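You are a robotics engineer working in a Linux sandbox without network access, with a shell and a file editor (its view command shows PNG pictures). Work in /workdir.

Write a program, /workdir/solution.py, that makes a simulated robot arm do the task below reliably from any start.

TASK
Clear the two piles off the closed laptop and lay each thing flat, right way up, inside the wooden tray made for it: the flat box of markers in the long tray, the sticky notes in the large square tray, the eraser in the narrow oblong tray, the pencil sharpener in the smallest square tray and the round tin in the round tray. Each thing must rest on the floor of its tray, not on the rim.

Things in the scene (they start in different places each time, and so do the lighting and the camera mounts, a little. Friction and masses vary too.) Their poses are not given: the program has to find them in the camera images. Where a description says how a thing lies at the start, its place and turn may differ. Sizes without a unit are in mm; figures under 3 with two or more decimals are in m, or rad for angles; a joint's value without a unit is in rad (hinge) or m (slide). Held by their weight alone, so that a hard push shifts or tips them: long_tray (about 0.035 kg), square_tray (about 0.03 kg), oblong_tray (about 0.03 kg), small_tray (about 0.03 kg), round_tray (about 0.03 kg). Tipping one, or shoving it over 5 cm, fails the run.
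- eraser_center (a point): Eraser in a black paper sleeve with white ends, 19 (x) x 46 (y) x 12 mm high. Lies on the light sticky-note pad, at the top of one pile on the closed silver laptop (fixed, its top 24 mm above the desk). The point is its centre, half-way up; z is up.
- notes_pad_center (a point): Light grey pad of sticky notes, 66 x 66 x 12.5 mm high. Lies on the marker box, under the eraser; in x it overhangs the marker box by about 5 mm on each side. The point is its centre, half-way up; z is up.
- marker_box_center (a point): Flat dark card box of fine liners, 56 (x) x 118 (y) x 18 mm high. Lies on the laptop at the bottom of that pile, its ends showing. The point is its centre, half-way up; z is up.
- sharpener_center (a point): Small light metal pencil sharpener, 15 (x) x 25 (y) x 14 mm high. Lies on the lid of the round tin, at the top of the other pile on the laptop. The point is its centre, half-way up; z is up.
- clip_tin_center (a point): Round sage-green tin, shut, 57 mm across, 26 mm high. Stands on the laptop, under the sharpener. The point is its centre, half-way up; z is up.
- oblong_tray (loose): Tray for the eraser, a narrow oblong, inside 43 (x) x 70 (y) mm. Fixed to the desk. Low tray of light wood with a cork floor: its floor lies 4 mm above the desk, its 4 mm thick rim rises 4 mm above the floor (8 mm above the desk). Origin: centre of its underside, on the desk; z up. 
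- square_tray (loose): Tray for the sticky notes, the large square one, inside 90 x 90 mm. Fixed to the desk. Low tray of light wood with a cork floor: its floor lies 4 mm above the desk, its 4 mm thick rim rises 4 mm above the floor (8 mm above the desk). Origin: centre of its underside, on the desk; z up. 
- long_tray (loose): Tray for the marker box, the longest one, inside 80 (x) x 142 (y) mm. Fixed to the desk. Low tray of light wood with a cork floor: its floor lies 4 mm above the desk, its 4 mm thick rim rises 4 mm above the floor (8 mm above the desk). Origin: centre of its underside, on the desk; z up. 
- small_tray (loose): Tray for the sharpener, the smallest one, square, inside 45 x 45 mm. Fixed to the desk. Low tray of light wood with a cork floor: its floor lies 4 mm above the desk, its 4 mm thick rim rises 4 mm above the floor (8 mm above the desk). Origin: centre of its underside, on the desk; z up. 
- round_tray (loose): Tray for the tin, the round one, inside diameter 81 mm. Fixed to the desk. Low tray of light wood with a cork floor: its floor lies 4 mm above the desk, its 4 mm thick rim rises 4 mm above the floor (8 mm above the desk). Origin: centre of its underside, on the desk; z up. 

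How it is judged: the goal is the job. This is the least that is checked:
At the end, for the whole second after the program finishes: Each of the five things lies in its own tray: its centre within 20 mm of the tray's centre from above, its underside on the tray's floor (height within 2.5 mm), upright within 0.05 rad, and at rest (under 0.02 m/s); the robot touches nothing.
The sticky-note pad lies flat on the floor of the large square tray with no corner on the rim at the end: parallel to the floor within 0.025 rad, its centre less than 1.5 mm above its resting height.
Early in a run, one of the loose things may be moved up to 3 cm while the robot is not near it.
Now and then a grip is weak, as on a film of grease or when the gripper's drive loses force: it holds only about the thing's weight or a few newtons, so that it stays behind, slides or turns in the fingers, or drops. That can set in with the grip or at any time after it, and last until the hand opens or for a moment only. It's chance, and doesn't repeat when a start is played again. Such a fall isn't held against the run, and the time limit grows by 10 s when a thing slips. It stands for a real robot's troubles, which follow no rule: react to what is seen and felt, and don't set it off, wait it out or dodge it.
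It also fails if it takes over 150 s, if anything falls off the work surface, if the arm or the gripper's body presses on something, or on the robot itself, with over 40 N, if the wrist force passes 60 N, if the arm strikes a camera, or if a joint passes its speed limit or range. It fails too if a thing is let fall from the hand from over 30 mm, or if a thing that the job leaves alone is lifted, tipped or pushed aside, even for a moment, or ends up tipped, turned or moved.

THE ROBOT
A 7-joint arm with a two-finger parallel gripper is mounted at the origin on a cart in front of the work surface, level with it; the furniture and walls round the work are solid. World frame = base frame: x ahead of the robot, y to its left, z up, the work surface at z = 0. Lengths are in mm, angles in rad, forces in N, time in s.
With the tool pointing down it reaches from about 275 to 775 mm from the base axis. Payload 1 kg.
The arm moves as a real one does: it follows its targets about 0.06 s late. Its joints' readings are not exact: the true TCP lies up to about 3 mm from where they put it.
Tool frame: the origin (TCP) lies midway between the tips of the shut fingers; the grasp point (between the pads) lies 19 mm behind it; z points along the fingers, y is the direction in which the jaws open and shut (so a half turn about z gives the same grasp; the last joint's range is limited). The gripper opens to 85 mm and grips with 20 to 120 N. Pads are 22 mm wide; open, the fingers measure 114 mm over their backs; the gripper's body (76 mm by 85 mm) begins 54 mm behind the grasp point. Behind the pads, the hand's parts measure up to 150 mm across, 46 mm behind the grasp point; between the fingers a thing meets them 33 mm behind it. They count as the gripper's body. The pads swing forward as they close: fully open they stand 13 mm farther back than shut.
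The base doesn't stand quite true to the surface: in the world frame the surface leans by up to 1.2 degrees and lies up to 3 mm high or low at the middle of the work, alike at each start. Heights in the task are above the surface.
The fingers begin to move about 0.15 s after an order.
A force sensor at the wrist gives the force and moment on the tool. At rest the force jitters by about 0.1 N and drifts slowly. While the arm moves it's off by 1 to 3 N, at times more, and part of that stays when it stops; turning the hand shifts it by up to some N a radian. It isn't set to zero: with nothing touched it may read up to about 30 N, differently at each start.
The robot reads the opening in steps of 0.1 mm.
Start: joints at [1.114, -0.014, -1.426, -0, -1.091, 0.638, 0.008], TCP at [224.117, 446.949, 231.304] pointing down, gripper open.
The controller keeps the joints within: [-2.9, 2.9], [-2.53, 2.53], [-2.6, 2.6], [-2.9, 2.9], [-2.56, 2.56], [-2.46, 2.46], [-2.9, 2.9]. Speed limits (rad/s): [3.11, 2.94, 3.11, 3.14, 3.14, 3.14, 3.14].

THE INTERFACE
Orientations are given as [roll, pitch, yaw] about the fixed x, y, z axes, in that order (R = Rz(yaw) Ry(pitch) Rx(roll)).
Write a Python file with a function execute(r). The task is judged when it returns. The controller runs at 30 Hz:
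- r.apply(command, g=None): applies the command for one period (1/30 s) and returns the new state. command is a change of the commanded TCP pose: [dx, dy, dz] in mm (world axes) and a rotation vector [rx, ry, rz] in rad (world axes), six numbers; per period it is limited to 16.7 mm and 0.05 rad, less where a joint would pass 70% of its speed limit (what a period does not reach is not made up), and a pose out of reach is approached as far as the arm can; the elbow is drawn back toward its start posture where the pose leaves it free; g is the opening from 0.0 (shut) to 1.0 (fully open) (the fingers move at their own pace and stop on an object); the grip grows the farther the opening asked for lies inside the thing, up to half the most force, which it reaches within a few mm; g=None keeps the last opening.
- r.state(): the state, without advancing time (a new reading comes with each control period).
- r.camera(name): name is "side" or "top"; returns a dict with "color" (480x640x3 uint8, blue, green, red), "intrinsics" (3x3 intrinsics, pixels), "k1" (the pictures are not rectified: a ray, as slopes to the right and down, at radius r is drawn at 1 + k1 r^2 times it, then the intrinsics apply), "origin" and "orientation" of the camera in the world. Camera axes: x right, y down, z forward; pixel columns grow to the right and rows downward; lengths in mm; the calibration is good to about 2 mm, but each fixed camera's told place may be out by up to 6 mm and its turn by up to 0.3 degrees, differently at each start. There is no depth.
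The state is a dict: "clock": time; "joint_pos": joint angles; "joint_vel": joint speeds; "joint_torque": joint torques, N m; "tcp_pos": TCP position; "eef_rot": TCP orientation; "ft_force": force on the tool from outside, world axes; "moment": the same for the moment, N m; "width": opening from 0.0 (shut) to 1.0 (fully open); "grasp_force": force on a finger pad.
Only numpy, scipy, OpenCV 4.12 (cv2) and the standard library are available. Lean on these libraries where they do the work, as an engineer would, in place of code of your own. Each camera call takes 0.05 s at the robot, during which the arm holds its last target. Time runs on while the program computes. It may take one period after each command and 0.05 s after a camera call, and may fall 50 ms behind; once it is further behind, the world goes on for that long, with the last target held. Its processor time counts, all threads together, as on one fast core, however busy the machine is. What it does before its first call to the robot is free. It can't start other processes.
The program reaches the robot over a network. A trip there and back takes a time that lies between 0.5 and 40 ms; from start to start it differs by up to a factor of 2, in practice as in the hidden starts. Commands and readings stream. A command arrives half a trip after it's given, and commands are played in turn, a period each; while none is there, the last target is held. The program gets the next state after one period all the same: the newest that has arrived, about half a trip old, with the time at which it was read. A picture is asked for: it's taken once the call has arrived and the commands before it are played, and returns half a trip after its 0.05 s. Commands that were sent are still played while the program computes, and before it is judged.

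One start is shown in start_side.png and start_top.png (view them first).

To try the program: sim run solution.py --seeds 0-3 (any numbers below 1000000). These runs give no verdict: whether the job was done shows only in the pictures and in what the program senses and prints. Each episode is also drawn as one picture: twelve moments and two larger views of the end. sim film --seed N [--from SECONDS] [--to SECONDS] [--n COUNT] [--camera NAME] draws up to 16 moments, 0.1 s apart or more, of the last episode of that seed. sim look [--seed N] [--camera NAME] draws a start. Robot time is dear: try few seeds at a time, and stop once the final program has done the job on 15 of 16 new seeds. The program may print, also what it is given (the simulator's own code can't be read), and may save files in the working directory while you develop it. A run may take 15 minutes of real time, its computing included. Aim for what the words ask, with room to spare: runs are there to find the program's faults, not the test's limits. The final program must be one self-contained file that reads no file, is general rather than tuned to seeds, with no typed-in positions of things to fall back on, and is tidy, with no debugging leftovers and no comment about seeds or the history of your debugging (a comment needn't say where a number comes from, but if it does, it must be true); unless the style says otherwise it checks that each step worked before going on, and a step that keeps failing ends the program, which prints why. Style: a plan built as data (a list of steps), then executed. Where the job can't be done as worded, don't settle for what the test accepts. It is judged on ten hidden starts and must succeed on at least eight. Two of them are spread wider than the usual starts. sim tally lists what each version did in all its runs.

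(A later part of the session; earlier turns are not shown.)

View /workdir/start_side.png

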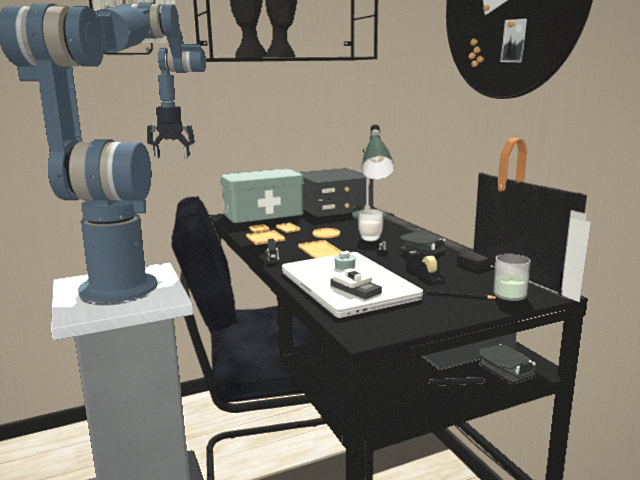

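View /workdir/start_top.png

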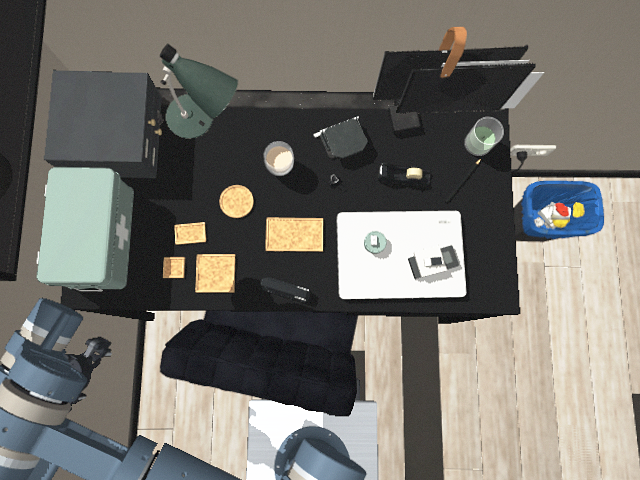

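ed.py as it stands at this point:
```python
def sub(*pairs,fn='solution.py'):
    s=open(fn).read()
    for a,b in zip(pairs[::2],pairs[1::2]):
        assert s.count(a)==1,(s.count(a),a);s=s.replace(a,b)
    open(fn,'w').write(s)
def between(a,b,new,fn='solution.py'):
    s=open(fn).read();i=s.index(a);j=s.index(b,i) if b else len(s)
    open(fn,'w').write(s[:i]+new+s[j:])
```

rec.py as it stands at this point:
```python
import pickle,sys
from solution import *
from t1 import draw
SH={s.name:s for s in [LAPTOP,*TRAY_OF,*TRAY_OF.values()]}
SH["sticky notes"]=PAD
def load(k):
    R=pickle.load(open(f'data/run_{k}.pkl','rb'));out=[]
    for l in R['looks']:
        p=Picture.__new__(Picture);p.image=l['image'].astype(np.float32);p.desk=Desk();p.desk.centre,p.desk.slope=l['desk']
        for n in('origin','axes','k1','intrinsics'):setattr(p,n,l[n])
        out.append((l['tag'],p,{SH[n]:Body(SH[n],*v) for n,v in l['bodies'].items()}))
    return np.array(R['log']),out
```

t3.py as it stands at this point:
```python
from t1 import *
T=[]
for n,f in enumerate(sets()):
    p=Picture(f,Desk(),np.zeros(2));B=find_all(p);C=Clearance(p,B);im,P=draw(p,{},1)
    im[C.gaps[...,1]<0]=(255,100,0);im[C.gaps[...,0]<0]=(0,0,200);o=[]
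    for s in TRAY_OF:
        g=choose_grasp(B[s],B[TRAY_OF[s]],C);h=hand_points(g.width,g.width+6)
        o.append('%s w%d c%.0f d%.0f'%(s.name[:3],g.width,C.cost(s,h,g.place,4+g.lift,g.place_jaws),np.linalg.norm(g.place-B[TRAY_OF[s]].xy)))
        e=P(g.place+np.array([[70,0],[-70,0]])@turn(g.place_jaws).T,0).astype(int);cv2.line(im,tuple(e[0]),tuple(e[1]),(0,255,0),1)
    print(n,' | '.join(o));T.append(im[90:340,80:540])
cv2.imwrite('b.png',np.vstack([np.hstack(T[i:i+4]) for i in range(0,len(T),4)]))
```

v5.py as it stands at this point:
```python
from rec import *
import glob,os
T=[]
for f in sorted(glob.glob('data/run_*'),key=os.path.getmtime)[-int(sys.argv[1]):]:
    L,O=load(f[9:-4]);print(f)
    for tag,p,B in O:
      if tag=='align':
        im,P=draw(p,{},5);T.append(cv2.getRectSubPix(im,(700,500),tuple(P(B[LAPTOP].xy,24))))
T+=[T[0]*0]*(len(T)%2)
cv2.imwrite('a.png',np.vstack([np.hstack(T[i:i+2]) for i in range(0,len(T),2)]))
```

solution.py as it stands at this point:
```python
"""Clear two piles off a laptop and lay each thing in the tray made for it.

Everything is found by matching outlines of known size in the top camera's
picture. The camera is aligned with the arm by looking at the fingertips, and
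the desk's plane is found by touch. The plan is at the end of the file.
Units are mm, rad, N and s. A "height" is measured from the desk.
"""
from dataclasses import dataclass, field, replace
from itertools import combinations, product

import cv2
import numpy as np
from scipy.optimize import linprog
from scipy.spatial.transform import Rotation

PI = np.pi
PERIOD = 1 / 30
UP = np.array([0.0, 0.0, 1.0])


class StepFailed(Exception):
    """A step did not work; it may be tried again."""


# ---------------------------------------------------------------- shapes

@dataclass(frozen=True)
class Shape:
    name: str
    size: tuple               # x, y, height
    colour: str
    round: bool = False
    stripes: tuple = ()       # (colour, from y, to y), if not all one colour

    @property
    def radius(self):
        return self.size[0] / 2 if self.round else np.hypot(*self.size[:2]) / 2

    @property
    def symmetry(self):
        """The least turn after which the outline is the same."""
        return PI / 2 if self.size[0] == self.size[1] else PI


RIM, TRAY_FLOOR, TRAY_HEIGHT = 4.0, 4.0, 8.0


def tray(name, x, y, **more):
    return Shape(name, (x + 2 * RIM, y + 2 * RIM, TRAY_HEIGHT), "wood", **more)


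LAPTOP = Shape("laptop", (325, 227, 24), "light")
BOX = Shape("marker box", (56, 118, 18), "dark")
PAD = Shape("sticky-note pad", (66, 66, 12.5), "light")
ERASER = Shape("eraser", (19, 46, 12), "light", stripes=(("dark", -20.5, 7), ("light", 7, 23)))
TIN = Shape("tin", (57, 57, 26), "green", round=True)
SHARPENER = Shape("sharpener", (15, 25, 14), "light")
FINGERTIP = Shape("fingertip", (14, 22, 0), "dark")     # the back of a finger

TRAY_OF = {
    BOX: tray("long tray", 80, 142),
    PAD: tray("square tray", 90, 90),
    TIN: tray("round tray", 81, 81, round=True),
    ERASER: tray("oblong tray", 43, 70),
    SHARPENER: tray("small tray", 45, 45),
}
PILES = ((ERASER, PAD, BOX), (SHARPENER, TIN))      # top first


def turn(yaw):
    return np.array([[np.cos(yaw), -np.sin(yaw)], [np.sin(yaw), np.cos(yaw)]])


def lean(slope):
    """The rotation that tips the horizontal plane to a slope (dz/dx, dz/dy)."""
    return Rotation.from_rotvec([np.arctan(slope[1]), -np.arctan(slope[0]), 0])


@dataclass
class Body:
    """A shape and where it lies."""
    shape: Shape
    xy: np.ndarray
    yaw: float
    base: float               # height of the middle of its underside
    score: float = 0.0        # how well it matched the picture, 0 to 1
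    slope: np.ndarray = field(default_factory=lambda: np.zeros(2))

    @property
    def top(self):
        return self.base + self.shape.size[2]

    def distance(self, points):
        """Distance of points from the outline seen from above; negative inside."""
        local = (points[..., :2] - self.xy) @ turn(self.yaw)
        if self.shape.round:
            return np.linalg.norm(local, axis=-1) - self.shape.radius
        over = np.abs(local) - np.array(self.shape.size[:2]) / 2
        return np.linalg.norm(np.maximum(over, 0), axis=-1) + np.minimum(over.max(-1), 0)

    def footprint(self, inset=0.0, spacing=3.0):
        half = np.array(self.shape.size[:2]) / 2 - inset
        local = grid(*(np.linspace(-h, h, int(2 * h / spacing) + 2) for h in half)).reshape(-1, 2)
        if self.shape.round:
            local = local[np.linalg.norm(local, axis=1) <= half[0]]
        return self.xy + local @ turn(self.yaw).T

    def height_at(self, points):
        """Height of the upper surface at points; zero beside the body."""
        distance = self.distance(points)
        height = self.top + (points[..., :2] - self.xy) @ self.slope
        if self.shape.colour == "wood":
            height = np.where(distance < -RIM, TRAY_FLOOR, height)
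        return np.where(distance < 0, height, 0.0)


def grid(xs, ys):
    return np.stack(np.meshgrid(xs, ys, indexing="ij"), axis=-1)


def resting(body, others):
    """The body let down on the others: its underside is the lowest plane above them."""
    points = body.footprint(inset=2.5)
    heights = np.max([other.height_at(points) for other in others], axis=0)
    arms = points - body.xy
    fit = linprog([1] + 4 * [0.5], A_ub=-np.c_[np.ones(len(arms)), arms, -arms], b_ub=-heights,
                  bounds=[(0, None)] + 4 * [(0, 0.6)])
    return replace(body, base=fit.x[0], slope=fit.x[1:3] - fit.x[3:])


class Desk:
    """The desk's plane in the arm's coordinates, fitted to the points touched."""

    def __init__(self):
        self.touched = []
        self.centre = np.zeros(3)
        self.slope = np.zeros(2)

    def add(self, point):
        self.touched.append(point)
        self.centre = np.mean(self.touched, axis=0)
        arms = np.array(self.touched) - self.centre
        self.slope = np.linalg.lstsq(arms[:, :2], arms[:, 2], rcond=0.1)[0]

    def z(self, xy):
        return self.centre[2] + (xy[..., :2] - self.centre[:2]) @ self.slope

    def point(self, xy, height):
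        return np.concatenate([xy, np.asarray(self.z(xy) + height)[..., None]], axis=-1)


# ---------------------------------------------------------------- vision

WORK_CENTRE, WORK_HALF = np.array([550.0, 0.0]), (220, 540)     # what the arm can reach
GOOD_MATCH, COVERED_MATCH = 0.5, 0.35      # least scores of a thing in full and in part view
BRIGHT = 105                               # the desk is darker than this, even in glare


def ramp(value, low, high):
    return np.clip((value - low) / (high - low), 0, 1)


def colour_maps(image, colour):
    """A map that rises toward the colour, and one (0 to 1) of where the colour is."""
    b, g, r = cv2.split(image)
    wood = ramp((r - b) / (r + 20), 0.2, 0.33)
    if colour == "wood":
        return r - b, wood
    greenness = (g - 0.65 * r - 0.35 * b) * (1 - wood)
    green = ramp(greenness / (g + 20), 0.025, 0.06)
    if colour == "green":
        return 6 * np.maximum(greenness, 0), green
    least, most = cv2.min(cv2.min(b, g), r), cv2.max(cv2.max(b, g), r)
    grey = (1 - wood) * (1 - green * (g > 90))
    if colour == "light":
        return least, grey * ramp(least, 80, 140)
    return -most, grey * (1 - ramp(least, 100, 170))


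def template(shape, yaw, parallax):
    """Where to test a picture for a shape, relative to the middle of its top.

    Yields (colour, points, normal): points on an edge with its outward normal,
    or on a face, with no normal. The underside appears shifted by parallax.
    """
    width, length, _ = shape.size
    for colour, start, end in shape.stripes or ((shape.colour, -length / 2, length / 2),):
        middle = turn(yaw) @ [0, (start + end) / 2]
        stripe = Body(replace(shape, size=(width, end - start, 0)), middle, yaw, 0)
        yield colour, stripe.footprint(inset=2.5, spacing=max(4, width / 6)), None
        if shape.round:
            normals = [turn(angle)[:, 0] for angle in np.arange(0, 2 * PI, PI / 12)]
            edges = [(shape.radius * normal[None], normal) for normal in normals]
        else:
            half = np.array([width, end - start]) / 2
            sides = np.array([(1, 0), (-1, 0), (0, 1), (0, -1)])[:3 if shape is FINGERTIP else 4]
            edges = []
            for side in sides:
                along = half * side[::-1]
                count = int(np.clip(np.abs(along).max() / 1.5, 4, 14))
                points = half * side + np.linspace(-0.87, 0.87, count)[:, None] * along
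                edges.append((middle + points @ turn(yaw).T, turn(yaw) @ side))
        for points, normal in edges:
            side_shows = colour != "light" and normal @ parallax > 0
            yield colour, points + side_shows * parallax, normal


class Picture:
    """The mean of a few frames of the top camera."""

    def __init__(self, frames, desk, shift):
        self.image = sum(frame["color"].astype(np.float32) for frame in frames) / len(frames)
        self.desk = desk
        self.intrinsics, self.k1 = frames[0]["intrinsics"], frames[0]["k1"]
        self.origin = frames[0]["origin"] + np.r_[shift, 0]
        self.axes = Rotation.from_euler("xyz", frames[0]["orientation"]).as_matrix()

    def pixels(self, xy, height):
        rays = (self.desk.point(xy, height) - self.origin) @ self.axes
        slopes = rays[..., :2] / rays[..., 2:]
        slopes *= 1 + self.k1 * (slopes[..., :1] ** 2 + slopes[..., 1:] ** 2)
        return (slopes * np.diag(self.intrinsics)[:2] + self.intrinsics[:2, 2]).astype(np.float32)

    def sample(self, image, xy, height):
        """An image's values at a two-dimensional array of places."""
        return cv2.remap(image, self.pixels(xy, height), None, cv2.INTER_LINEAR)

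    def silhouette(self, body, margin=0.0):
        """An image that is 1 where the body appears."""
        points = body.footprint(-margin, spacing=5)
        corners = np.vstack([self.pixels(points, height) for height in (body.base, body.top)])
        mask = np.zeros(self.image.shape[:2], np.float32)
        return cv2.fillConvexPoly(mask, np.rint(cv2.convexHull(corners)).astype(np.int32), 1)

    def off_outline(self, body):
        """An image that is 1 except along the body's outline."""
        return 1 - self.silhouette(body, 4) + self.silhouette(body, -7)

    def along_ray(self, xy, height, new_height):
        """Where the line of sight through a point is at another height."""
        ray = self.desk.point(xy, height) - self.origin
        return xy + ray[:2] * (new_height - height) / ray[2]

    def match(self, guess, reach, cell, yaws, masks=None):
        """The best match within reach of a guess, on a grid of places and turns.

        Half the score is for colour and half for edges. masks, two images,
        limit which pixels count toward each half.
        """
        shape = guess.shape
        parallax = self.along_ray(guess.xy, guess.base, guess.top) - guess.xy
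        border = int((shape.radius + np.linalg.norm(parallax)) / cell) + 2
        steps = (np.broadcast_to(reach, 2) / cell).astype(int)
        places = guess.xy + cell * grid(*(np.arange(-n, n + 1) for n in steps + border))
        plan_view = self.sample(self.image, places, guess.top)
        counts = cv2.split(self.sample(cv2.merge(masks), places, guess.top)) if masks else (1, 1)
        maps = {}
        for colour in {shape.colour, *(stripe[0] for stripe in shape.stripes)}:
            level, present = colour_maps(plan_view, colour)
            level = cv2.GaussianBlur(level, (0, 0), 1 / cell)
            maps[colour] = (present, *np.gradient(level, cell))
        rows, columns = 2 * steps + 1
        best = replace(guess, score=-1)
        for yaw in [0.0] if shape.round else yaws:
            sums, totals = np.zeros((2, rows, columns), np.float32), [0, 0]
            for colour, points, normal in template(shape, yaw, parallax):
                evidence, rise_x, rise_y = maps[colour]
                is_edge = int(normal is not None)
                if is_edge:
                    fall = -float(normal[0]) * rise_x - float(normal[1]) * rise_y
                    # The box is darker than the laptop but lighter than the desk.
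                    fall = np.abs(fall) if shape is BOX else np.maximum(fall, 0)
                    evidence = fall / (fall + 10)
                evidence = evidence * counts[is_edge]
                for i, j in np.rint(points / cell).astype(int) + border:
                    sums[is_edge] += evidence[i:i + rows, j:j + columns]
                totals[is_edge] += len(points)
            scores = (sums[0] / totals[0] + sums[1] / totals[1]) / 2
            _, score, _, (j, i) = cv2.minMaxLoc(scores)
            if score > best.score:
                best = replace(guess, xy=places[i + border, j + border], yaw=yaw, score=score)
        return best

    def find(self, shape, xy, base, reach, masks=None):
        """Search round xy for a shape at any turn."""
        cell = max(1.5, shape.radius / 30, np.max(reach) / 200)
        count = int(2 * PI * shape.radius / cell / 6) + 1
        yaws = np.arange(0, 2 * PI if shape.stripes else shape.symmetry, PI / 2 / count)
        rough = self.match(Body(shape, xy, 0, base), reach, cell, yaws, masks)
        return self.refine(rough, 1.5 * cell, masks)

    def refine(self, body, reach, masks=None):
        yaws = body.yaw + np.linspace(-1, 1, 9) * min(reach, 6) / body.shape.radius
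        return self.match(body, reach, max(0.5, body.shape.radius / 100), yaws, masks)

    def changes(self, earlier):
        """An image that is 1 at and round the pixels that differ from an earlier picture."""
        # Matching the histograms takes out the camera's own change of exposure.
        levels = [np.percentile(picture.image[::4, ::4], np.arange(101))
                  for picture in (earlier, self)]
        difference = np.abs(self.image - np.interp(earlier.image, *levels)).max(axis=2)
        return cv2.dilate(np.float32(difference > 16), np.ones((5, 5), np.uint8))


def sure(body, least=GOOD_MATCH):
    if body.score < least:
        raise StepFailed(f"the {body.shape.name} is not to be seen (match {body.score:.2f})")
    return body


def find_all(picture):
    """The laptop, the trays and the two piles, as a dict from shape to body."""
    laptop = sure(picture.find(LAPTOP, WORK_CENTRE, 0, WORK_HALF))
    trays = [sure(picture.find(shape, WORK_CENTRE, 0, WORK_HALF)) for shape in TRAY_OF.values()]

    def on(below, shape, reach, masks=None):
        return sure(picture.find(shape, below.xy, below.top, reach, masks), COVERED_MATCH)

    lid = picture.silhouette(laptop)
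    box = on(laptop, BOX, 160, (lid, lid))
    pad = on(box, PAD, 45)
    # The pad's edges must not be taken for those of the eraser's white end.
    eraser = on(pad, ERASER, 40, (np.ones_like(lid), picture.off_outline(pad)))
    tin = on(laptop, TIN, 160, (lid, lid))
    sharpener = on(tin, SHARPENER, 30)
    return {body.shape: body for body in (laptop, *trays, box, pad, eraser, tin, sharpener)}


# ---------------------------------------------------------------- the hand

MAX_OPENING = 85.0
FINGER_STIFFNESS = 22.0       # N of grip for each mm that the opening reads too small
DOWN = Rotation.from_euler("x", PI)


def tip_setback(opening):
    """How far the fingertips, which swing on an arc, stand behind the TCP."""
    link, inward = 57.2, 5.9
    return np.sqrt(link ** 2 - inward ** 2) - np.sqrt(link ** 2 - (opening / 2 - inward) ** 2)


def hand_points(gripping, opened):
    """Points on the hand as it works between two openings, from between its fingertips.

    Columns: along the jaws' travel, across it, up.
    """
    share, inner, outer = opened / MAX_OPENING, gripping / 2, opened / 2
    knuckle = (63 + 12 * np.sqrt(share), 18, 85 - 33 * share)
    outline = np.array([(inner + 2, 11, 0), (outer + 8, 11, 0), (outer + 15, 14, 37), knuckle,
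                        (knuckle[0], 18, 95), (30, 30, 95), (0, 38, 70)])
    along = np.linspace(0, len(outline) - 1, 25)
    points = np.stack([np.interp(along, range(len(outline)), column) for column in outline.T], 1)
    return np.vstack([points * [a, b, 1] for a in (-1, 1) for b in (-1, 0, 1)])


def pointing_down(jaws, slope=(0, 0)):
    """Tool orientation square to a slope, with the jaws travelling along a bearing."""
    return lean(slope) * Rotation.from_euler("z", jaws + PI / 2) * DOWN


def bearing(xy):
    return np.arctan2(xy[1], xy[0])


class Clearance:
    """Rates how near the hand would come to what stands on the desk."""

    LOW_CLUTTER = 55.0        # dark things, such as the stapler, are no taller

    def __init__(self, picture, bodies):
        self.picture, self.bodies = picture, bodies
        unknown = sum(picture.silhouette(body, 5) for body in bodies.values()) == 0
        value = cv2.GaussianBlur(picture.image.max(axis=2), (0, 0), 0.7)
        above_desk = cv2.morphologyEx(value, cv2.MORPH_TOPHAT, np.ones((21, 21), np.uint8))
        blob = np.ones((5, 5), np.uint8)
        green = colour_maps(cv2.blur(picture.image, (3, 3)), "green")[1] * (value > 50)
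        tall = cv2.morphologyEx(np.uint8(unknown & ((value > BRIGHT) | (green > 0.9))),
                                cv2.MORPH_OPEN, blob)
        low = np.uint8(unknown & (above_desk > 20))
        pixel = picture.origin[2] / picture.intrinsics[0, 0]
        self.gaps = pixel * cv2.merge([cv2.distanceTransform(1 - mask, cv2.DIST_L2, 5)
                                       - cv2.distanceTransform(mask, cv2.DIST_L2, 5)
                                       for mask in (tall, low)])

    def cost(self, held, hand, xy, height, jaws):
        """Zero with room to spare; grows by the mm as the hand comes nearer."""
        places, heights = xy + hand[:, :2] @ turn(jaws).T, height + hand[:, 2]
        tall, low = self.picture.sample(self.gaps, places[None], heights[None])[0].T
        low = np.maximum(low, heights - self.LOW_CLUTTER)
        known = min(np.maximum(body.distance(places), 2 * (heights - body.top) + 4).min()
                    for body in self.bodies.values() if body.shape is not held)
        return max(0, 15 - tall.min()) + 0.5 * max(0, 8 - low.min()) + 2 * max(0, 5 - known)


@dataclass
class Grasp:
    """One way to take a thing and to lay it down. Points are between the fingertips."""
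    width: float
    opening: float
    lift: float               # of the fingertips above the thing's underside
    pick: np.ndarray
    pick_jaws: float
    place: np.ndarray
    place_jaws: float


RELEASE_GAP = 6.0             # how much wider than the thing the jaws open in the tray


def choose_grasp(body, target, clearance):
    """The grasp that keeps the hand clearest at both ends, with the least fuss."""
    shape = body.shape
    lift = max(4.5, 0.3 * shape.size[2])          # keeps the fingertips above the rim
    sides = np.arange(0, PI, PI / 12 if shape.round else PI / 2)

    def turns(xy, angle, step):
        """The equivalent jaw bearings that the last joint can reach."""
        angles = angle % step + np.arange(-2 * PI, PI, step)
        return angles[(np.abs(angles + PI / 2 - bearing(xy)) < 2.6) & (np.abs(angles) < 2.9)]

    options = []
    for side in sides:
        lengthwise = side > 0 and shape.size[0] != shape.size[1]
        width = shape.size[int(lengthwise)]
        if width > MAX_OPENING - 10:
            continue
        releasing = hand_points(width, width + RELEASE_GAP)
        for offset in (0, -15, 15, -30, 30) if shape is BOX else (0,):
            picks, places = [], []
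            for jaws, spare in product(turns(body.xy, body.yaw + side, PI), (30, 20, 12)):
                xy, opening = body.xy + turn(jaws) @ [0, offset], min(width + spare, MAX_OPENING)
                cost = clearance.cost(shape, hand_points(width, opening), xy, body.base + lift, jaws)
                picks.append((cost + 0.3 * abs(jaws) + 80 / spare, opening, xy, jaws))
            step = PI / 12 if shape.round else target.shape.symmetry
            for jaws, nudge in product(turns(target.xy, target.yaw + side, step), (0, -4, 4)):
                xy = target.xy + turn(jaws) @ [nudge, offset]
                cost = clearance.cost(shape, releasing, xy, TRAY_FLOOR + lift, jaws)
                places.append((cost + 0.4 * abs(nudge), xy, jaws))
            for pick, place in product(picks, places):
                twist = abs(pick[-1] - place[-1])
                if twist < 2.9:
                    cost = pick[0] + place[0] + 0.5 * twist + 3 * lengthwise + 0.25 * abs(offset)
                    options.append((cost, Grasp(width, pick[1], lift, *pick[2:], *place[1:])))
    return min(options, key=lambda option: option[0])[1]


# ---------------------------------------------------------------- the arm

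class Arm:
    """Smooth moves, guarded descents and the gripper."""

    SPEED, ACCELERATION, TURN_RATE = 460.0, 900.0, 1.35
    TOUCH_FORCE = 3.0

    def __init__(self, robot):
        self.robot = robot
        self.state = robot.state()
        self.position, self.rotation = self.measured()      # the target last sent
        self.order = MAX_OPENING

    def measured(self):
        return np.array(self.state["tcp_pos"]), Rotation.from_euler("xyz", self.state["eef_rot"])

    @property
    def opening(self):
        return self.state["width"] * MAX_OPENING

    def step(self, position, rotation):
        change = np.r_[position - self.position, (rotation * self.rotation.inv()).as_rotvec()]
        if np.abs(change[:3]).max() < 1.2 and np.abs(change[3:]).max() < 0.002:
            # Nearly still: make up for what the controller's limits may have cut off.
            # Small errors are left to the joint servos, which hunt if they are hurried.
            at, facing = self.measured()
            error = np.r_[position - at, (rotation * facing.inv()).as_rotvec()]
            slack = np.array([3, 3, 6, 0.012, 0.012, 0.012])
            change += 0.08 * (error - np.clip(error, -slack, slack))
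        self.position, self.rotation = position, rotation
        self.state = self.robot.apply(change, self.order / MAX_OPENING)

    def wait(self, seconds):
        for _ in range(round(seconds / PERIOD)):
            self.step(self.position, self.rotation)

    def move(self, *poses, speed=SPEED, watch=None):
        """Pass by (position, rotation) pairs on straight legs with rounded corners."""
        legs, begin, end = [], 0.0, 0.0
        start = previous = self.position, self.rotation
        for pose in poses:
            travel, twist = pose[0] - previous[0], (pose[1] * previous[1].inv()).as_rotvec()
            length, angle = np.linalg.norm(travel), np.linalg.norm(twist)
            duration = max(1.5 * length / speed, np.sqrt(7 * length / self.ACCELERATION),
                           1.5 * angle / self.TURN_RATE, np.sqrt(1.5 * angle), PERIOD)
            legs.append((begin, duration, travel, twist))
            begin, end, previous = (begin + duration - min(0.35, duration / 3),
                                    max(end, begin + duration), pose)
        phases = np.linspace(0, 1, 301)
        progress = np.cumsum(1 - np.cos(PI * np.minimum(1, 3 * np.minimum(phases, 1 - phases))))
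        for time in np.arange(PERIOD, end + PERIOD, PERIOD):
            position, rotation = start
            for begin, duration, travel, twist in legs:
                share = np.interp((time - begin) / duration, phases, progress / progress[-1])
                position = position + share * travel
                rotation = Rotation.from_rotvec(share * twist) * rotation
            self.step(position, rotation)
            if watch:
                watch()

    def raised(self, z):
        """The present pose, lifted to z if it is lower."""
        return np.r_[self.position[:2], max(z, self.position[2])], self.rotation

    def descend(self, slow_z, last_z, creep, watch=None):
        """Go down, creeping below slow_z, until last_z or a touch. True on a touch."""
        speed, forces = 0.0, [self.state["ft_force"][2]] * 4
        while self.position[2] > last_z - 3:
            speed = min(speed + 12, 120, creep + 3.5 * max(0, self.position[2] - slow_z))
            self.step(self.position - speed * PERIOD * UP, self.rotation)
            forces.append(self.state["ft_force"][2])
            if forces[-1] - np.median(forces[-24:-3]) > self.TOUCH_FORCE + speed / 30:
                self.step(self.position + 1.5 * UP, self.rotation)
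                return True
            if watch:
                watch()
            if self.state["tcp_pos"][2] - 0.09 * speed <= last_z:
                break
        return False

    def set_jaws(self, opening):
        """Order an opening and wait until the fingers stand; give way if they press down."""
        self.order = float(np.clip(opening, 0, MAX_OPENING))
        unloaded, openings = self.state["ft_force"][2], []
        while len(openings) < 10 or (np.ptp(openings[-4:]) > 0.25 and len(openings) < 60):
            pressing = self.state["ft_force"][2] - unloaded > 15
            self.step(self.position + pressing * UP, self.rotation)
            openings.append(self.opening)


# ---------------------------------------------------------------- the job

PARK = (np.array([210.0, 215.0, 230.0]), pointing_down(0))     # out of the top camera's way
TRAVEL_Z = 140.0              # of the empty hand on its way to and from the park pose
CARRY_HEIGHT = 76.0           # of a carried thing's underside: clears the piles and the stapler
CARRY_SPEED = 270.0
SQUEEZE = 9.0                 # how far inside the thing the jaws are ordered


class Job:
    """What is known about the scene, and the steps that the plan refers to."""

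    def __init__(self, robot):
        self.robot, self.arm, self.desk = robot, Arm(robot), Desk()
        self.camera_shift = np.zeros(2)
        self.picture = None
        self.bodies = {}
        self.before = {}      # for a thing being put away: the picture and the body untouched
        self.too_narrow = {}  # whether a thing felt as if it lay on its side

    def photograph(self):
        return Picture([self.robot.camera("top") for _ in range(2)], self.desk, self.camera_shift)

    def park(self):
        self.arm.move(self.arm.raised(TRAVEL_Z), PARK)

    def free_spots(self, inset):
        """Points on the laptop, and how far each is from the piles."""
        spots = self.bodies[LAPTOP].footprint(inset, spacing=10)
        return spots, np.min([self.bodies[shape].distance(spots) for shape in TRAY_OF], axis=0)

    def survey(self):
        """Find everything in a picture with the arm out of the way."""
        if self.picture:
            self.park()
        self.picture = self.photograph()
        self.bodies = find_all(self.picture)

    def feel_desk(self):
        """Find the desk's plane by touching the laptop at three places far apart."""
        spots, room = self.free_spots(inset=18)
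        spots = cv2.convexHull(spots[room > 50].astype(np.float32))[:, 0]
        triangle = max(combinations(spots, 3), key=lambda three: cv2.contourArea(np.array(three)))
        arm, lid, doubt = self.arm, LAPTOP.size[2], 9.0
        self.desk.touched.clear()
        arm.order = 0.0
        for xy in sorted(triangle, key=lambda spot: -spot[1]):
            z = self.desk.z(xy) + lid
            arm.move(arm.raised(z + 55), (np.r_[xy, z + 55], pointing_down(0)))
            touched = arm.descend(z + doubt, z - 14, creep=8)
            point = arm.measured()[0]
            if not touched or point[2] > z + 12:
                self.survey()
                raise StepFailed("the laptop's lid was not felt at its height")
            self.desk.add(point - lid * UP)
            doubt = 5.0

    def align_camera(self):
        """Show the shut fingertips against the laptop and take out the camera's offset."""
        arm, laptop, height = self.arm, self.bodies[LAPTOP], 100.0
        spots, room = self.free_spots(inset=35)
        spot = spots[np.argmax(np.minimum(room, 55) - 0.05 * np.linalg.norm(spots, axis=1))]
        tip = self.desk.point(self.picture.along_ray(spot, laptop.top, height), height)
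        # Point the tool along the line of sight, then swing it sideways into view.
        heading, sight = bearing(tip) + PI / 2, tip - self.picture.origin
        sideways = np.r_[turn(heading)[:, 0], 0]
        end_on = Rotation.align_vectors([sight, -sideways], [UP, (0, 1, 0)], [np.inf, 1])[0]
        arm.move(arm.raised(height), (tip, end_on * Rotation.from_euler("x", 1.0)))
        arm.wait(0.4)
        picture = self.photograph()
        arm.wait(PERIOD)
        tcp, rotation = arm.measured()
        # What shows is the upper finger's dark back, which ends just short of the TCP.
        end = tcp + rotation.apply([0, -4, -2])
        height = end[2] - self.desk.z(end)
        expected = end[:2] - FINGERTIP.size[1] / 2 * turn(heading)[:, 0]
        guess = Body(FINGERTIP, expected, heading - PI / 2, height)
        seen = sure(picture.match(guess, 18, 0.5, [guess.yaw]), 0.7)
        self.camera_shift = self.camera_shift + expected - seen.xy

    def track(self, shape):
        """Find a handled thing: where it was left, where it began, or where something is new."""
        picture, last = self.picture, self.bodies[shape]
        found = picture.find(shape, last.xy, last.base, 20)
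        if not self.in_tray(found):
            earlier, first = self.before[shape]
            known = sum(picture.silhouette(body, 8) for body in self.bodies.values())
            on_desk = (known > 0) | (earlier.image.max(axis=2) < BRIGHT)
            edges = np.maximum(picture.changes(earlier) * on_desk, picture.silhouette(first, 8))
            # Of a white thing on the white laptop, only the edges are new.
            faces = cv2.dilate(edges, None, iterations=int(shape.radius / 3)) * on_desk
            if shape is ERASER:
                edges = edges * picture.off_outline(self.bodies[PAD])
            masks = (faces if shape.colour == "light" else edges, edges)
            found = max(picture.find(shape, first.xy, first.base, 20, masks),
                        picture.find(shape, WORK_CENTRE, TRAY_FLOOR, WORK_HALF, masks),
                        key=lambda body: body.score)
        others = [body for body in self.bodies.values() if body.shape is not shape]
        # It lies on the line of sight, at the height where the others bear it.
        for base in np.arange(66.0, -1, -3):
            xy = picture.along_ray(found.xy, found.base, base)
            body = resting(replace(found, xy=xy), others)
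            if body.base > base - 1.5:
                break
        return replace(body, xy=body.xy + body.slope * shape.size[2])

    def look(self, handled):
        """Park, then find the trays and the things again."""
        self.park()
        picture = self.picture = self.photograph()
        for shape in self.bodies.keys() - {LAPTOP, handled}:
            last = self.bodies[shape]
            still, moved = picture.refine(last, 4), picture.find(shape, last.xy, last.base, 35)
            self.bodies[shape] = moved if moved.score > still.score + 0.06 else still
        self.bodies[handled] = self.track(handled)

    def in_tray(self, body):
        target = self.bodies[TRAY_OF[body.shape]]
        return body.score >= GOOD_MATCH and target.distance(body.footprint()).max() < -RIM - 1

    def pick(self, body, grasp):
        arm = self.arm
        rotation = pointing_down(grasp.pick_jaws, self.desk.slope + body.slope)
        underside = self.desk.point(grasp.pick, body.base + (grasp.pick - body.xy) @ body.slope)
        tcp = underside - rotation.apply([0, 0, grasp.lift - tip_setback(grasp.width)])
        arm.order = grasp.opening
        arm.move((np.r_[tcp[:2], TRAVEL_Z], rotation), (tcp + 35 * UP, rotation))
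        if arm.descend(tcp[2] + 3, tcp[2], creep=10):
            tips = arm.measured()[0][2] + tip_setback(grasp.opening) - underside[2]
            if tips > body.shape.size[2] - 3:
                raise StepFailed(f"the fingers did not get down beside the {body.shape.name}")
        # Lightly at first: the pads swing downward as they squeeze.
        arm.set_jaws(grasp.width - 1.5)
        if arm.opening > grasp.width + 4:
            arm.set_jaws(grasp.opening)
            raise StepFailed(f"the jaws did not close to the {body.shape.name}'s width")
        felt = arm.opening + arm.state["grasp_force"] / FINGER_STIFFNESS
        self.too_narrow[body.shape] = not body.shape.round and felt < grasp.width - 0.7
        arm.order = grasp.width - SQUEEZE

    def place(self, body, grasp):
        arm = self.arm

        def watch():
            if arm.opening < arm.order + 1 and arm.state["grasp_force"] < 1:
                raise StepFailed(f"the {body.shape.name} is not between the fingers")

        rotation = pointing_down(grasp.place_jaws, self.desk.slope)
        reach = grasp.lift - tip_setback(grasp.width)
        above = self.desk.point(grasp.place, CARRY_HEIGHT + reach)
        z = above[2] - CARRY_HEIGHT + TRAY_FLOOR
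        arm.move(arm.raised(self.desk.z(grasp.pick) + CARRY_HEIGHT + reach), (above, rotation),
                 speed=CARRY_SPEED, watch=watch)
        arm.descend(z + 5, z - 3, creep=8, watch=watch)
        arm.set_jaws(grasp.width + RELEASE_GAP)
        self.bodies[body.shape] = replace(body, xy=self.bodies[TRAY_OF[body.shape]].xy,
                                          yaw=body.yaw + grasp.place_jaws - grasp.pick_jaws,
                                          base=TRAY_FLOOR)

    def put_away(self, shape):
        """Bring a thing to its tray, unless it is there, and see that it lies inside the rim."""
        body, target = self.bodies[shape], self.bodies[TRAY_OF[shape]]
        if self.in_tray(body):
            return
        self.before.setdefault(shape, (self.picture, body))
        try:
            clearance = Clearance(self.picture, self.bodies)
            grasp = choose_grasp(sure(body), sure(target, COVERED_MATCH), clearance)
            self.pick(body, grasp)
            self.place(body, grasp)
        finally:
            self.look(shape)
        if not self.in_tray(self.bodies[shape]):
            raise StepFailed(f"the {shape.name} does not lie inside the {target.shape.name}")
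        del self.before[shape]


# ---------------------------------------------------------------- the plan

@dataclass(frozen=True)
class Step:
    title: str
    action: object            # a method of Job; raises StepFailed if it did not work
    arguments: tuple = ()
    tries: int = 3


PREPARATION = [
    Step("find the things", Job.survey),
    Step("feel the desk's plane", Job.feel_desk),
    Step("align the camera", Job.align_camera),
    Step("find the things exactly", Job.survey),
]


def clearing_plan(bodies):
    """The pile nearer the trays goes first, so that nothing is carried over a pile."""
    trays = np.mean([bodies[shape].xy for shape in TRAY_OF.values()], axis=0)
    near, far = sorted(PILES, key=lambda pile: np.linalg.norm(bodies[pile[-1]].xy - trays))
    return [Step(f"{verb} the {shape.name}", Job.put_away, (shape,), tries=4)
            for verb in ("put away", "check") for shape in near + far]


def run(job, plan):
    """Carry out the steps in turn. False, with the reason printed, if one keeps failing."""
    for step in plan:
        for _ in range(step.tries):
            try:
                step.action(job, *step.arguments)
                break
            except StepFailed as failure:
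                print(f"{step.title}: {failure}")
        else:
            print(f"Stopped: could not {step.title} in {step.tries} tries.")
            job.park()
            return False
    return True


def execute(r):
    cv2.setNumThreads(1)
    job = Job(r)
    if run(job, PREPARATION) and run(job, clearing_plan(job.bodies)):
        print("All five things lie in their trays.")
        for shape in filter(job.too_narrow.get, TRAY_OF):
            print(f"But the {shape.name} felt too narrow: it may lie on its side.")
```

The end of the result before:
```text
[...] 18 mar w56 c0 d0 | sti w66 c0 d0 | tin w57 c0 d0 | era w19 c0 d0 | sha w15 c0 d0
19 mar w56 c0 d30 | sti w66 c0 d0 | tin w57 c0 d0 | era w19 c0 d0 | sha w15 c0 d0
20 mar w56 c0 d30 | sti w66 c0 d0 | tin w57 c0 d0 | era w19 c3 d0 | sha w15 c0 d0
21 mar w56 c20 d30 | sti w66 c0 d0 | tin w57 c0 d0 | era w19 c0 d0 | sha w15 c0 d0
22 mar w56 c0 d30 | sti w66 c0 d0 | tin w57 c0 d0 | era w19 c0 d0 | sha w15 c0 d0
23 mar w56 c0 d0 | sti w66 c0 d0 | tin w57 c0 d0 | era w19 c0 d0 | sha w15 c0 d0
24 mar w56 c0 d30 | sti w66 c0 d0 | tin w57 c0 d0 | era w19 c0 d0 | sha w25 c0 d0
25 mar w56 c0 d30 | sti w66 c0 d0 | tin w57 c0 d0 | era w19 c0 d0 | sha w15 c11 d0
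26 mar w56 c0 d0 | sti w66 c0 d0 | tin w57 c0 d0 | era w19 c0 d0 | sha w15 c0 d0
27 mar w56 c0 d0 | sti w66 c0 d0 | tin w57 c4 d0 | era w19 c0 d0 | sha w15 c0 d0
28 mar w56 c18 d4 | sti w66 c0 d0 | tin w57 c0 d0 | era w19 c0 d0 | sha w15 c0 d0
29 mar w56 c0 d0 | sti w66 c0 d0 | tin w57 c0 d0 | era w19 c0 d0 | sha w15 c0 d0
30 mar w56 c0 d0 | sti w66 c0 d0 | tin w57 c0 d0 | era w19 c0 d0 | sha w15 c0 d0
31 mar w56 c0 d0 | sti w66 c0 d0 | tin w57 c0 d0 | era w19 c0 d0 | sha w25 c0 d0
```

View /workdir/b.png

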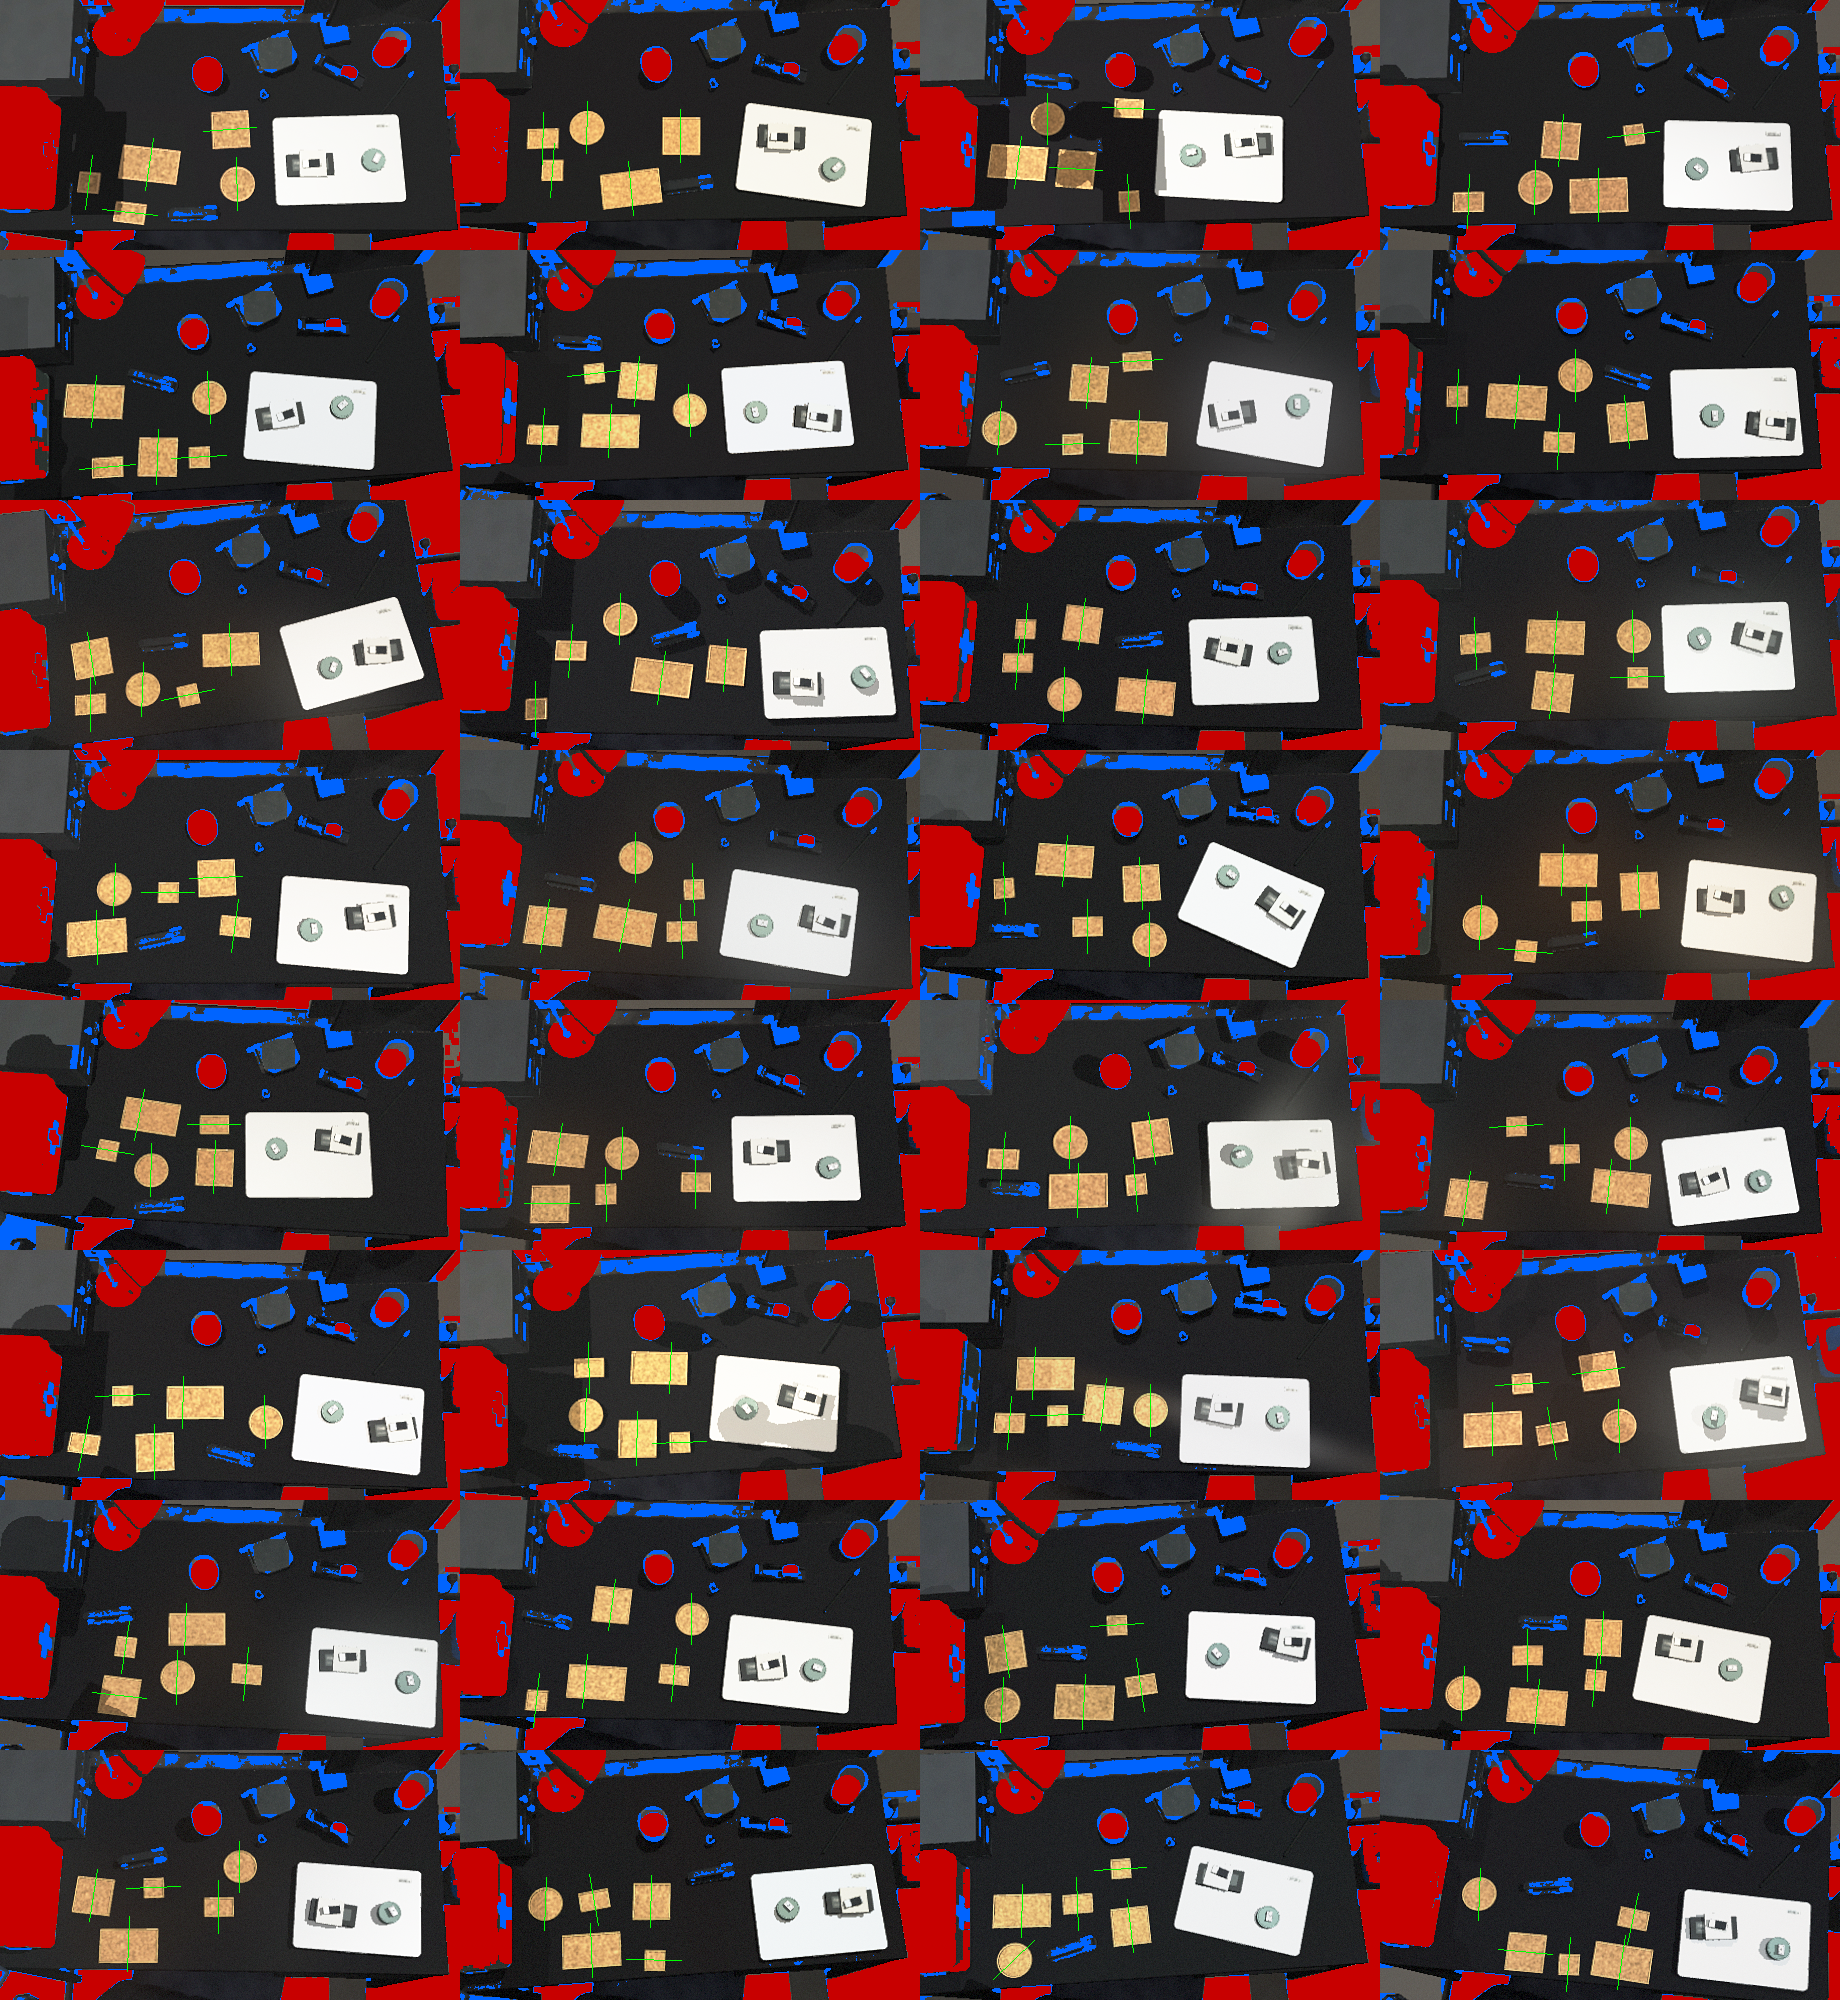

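```bash
cd /workdir; python3 - <<'E'
from ed import *
between("        blob = np.ones","        pixel = picture.origin",'''        green = colour_maps(cv2.blur(picture.image, (3, 3)), "green")[1] * (value > 50)
        blob = np.ones((5, 5), np.uint8)
        tall = np.uint8(unknown & ((value > BRIGHT) | (green > 0.9)))
        _, labels = cv2.connectedComponents(cv2.morphologyEx(tall, cv2.MORPH_OPEN, blob))
        # What is bright and runs out of the work area toward the robot is the room's floor.
        near_side = WORK_CENTRE + grid([-WORK_HALF[0]], np.arange(-800, 800, 2))
        floor = picture.sample(np.float32(labels), near_side, 0, cv2.INTER_NEAREST)
        tall = np.uint8((labels > 0) & ~np.isin(labels, floor))
        low = np.uint8(unknown & (above_desk > 20) & (cv2.dilate(np.uint8(labels > 0), blob) == 0))
''')
sub("def sample(self, image, xy, height):","def sample(self, image, xy, height, interpolation=cv2.INTER_LINEAR):","None, cv2.INTER_LINEAR)","None, interpolation)",
"if np.abs(change[:3]).max() < 1.2 and np.abs(change[3:]).max() < 0.002:","if np.all(np.abs(change) < [0.3, 0.3, 1.0, 0.002, 0.002, 0.002]):","[3, 3, 6, 0.012","[1.2, 1.2, 5, 0.012")
from rec import *
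np.set_printoptions(precision=1,suppress=True,linewidth=170)
L,O=load(75332);print(L[(L[:,0]>60.1)&(L[:,0]<61.2)][:,:13])
import glob
for f in glob.glob('data/run_*'):
    L,O=load(f[9:-4]);F=np.linalg.norm(L[:,7:10]-L[0,7:10],axis=1);print(f,F.max().round(),L[F.argmax(),0],np.abs(L[:,13:]).max(0))
E
OMP_NUM_THREADS=1 python3 t3.py | grep -E 'c[1-9]|d[1-9]|w46|w25'; grep -E '^ +(5[4-9]|6[01])\.' out_12-15.txt | head -14
```

```text
[[ 60.1 444.  182.3   3.9 444.  183.7   5.7  -1.   10.3   2.8  65.6  57.    3.9]
 [ 60.1 444.  182.3   3.6 444.  183.7   5.4  -1.1  10.3   2.8  65.6  57.    3.9]
 [ 60.2 444.  182.3   3.3 444.  183.7   5.2  -1.   10.2   2.7  65.6  57.    3.9]
 [ 60.2 444.  182.3   3.1 444.  183.7   4.9  -1.1  10.2   2.8  65.6  57.    3.9]
 [ 60.2 444.  182.3   2.8 444.  183.8   4.6  -1.1  10.2   2.8  65.6  57.    3.9]
 [ 60.3 444.  182.3   2.5 443.9 183.8   4.3  -1.3  10.2   2.6  65.6  57.    3.9]
 [ 60.3 444.  182.3   2.3 443.9 183.9   4.1  -1.1  10.2   2.8  65.6  57.    3.9]
 [ 60.4 444.  182.3   2.  443.9 183.9   3.8  -1.1  10.3   2.9  65.6  57.    3.9]
 [ 60.4 444.  182.3   1.7 443.9 183.9   3.6  -1.   10.1   3.2  65.6  57.    3.9]
 [ 60.4 444.  182.3   1.5 443.9 183.9   3.3  -0.9  10.3   3.3  65.6  57.    4. ]
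 [ 60.5 444.  182.3   1.2 444.  183.9   3.1  -1.2  10.5   3.3  65.6  57.    4.1]
 [ 60.5 444.  182.3   0.9 443.9 183.9   2.8  -1.3  10.2   3.4  65.6  57.    4.1]
 [ 60.5 444.  182.3   0.7 443.9 183.9   2.5  -1.1  10.3   3.4  65.6  57.    4.2]
 [ 60.5 444.  182.3   0.4 443.9 183.9   2.3  -1.3  10.4   3.3  65.6  57.    4.3]
 [ 60.6 444.  182.3   0.1 444.  183.9   2.   -1.2  10.3   3.3  65.6  57.    4. ]
 [ 60.6 444.  182.3  -0.1 443.9 183.9   1.7  -1.1  10.3   3.5  65.6  57.    3.9]
 [ 60.6 444.  182.3  -0.4 443.9 183.9   1.4  -1.   10.5   3.3  65.6  57.    3.9]
 [ 60.7 444.  182.3  -0.7 443.9 183.9   1.2  -1.   10.4   3.5  65.6  57.    3.9]
 [ 60.7 444.  182.3  -0.9 444.  183.9   0.9  -1.1  10.2   3.5  65.6  57.    3.9]
 [ 60.8 444.  182.3  -0.9 443.9 183.9   0.6  -1.   10.2   3.4  65.6  72.    3.9]
 [ 60.8 444.  182.3  -0.9 443.9 183.9   0.4  -0.9  10.2   3.4  65.6  72.    3.9]
 [ 60.8 444.  182.3  -0.9 443.9 183.8   0.3  -0.9  10.2   3.4  65.6  72.    3.9]
 [ 60.9 444.  182.3  -0.9 444.4 184.    0.7  -4.4  10.2  54.5  64.1  72.   67.6]
 [ 60.9 444.  182.3   0.1 444.5 184.    0.5   1.2  10.6  16.5  64.6  72.   42.5]
 [ 60.9 444.  182.3   0.1 444.2 183.9   0.2  -0.2  10.7   2.9  68.7  72.    0. ]
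 [ 61.  444.  182.3   0.1 444.1 183.9   0.1  -1.9   9.8   1.9  71.6  72.    0. ]
 [ 61.  444.  182.3   0.1 444.2 183.9   0.3  -0.5  10.5   3.8  72.   72.    0. ]
 [ 61.  444.  182.3   0.1 444.1 183.9   0.2  -1.3  10.2   2.8  72.   72.    0. ]
 [ 61.  444.  182.3   0.1 444.1 183.9   0.2  -1.5  10.1   2.6  72.   72.    0. ]
 [ 61.1 444.  182.3   0.1 444.2 183.9   0.2  -0.8  10.4   3.2  72.   72.    0. ]
 [ 61.1 444.  182.3   0.1 444.1 183.9   0.2  -1.3  10.2   2.9  72.   72.    0. ]
 [ 61.1 444.  182.3   0.5 444.1 183.9   0.2  -1.1  10.3   3.   72.   72.    0. ]
 [ 61.2 444.  182.3   1.4 444.2 183.9   0.2  -1.   10.3   3.1  72.   72.    0. ]]
data/run_3194.pkl 26.0 48.7167 [1.2 0.9 2.  0.8 1.5 0.9 2.4]
data/run_99099.pkl 20.0 68.1 [1.1 0.9 2.  0.8 1.4 0.9 2.4]
data/run_44101.pkl 25.0 30.0583 [1.2 0.7 2.  0.8 1.5 0.8 2.4]
data/run_29900.pkl 27.0 46.5083 [1.2 1.  2.  0.8 1.5 1.  2.4]
data/run_61926.pkl 57.0 81.3583 [1.1 0.8 2.  0.6 1.4 0.9 2.3]
data/run_11566.pkl 27.0 53.3667 [1.1 0.8 2.  0.8 1.5 0.9 2.4]
data/run_63539.pkl 20.0 58.3167 [1.1 0.8 2.  0.8 1.4 0.8 2.2]
data/run_17510.pkl 17.0 71.4833 [1.1 0.8 1.9 0.8 1.4 1.  2.1]
data/run_75332.pkl 52.0 60.85 [1.1 0.9 1.9 0.8 1.4 0.9 2.3]
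data/run_77972.pkl 27.0 44.575 [1.1 0.8 1.9 0.8 1.4 0.8 2.1]
data/run_42901.pkl 27.0 49.4917 [1.1 1.  1.9 0.9 1.4 1.2 2.3]
data/run_43680.pkl 20.0 47.4667 [1.2 0.8 2.  0.8 1.5 1.  2.4]
data/run_70475.pkl 27.0 48.9583 [1.1 0.9 2.  0.8 1.5 1.  2.6]
data/run_50746.pkl 19.0 46.7833 [1.2 0.8 2.  0.8 1.5 1.  2.1]
data/run_40245.pkl 27.0 48.8083 [1.1 0.9 2.  0.8 1.5 1.  2.2]
2 mar w56 c0 d0 | sti w66 c0 d0 | tin w57 c0 d0 | era w46 c21 d0 | sha w15 c0 d0
5 mar w56 c0 d0 | sti w66 c0 d0 | tin w57 c0 d0 | era w19 c9 d0 | sha w15 c0 d0
6 mar w56 c0 d0 | sti w66 c0 d0 | tin w57 c8 d0 | era w46 c0 d0 | sha w15 c0 d0
9 mar w56 c0 d0 | sti w66 c0 d0 | tin w57 c0 d0 | era w19 c0 d0 | sha w15 c17 d0
14 mar w56 c0 d0 | sti w66 c0 d0 | tin w57 c0 d0 | era w19 c0 d0 | sha w15 c21 d0
15 mar w56 c0 d15 | sti w66 c0 d0 | tin w57 c0 d0 | era w19 c0 d0 | sha w15 c0 d0
16 mar w56 c0 d30 | sti w66 c0 d0 | tin w57 c0 d0 | era w46 c0 d0 | sha w15 c0 d0
17 mar w56 c0 d0 | sti w66 c2 d0 | tin w57 c0 d0 | era w19 c0 d0 | sha w15 c0 d0
19 mar w56 c0 d30 | sti w66 c0 d0 | tin w57 c0 d0 | era w19 c0 d0 | sha w15 c0 d0
20 mar w56 c0 d30 | sti w66 c0 d0 | tin w57 c0 d0 | era w19 c3 d0 | sha w15 c0 d0
21 mar w56 c20 d30 | sti w66 c0 d0 | tin w57 c0 d0 | era w19 c0 d0 | sha w15 c0 d0
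22 mar w56 c0 d30 | sti w66 c0 d0 | tin w57 c0 d0 | era w19 c0 d0 | sha w15 c0 d0
24 mar w56 c0 d30 | sti w66 c0 d0 | tin w57 c0 d0 | era w19 c0 d0 | sha w15 c0 d0
25 mar w56 c0 d30 | sti w66 c0 d0 | tin w57 c0 d0 | era w19 c0 d0 | sha w15 c0 d0
27 mar w56 c0 d30 | sti w66 c0 d0 | tin w57 c4 d0 | era w19 c0 d0 | sha w15 c0 d0
     55.5  descend False at [ 559.6 -189.1   40.5] slow 42.7 last 39.7 err [-0.   0.2  2.1]
     56.0  jaws 64.5 -> 65.0 F 24 z 39.8
     60.1  descend True at [638.4 199.1   5.7] slow 9.8 last 1.8 err [0.  0.  0.5]
     60.5  jaws 72.0 -> 72.0 F 0 z 5.6
     60.5 GRASP w 66 open 85.0 jaws -0.26 -0.10 nudge [0. 0.] F [66 66 66 66 66 66 66 66 66 66]
     55.2  descend False at [ 566.1 -331.    39.4] slow 41.8 last 38.8 err [-0.   1.6  2. ]
     55.6  jaws 64.5 -> 65.0 F 25 z 38.8
     60.7  descend False at [444.  183.9   0.9] slow 8.4 last 0.4 err [-0.   1.6  1.9]
     61.1  jaws 72.0 -> 72.0 F 0 z 0.2
     61.1 GRASP w 66 open 85.0 jaws -0.34 -0.12 nudge [0. 0.] F [66  4  4  4  4  4  4  4  4  4  4  4  4]
     55.1  descend False at [ 518.2 -557.9   -4.4] slow -2.0 last -5.0 err [0.4 1.6 1.9]
     55.5  jaws 64.5 -> 64.5 F 0 z -5.3
     55.8 GRASP w 66 open 85.0 jaws 0.00 -1.53 nudge [0. 0.] F []
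     59.2 LOOK sticky notes score 0.73 off [-123.  -622.8] margin -618.7 base 0.0 [0. 0.] tray 0.84
```

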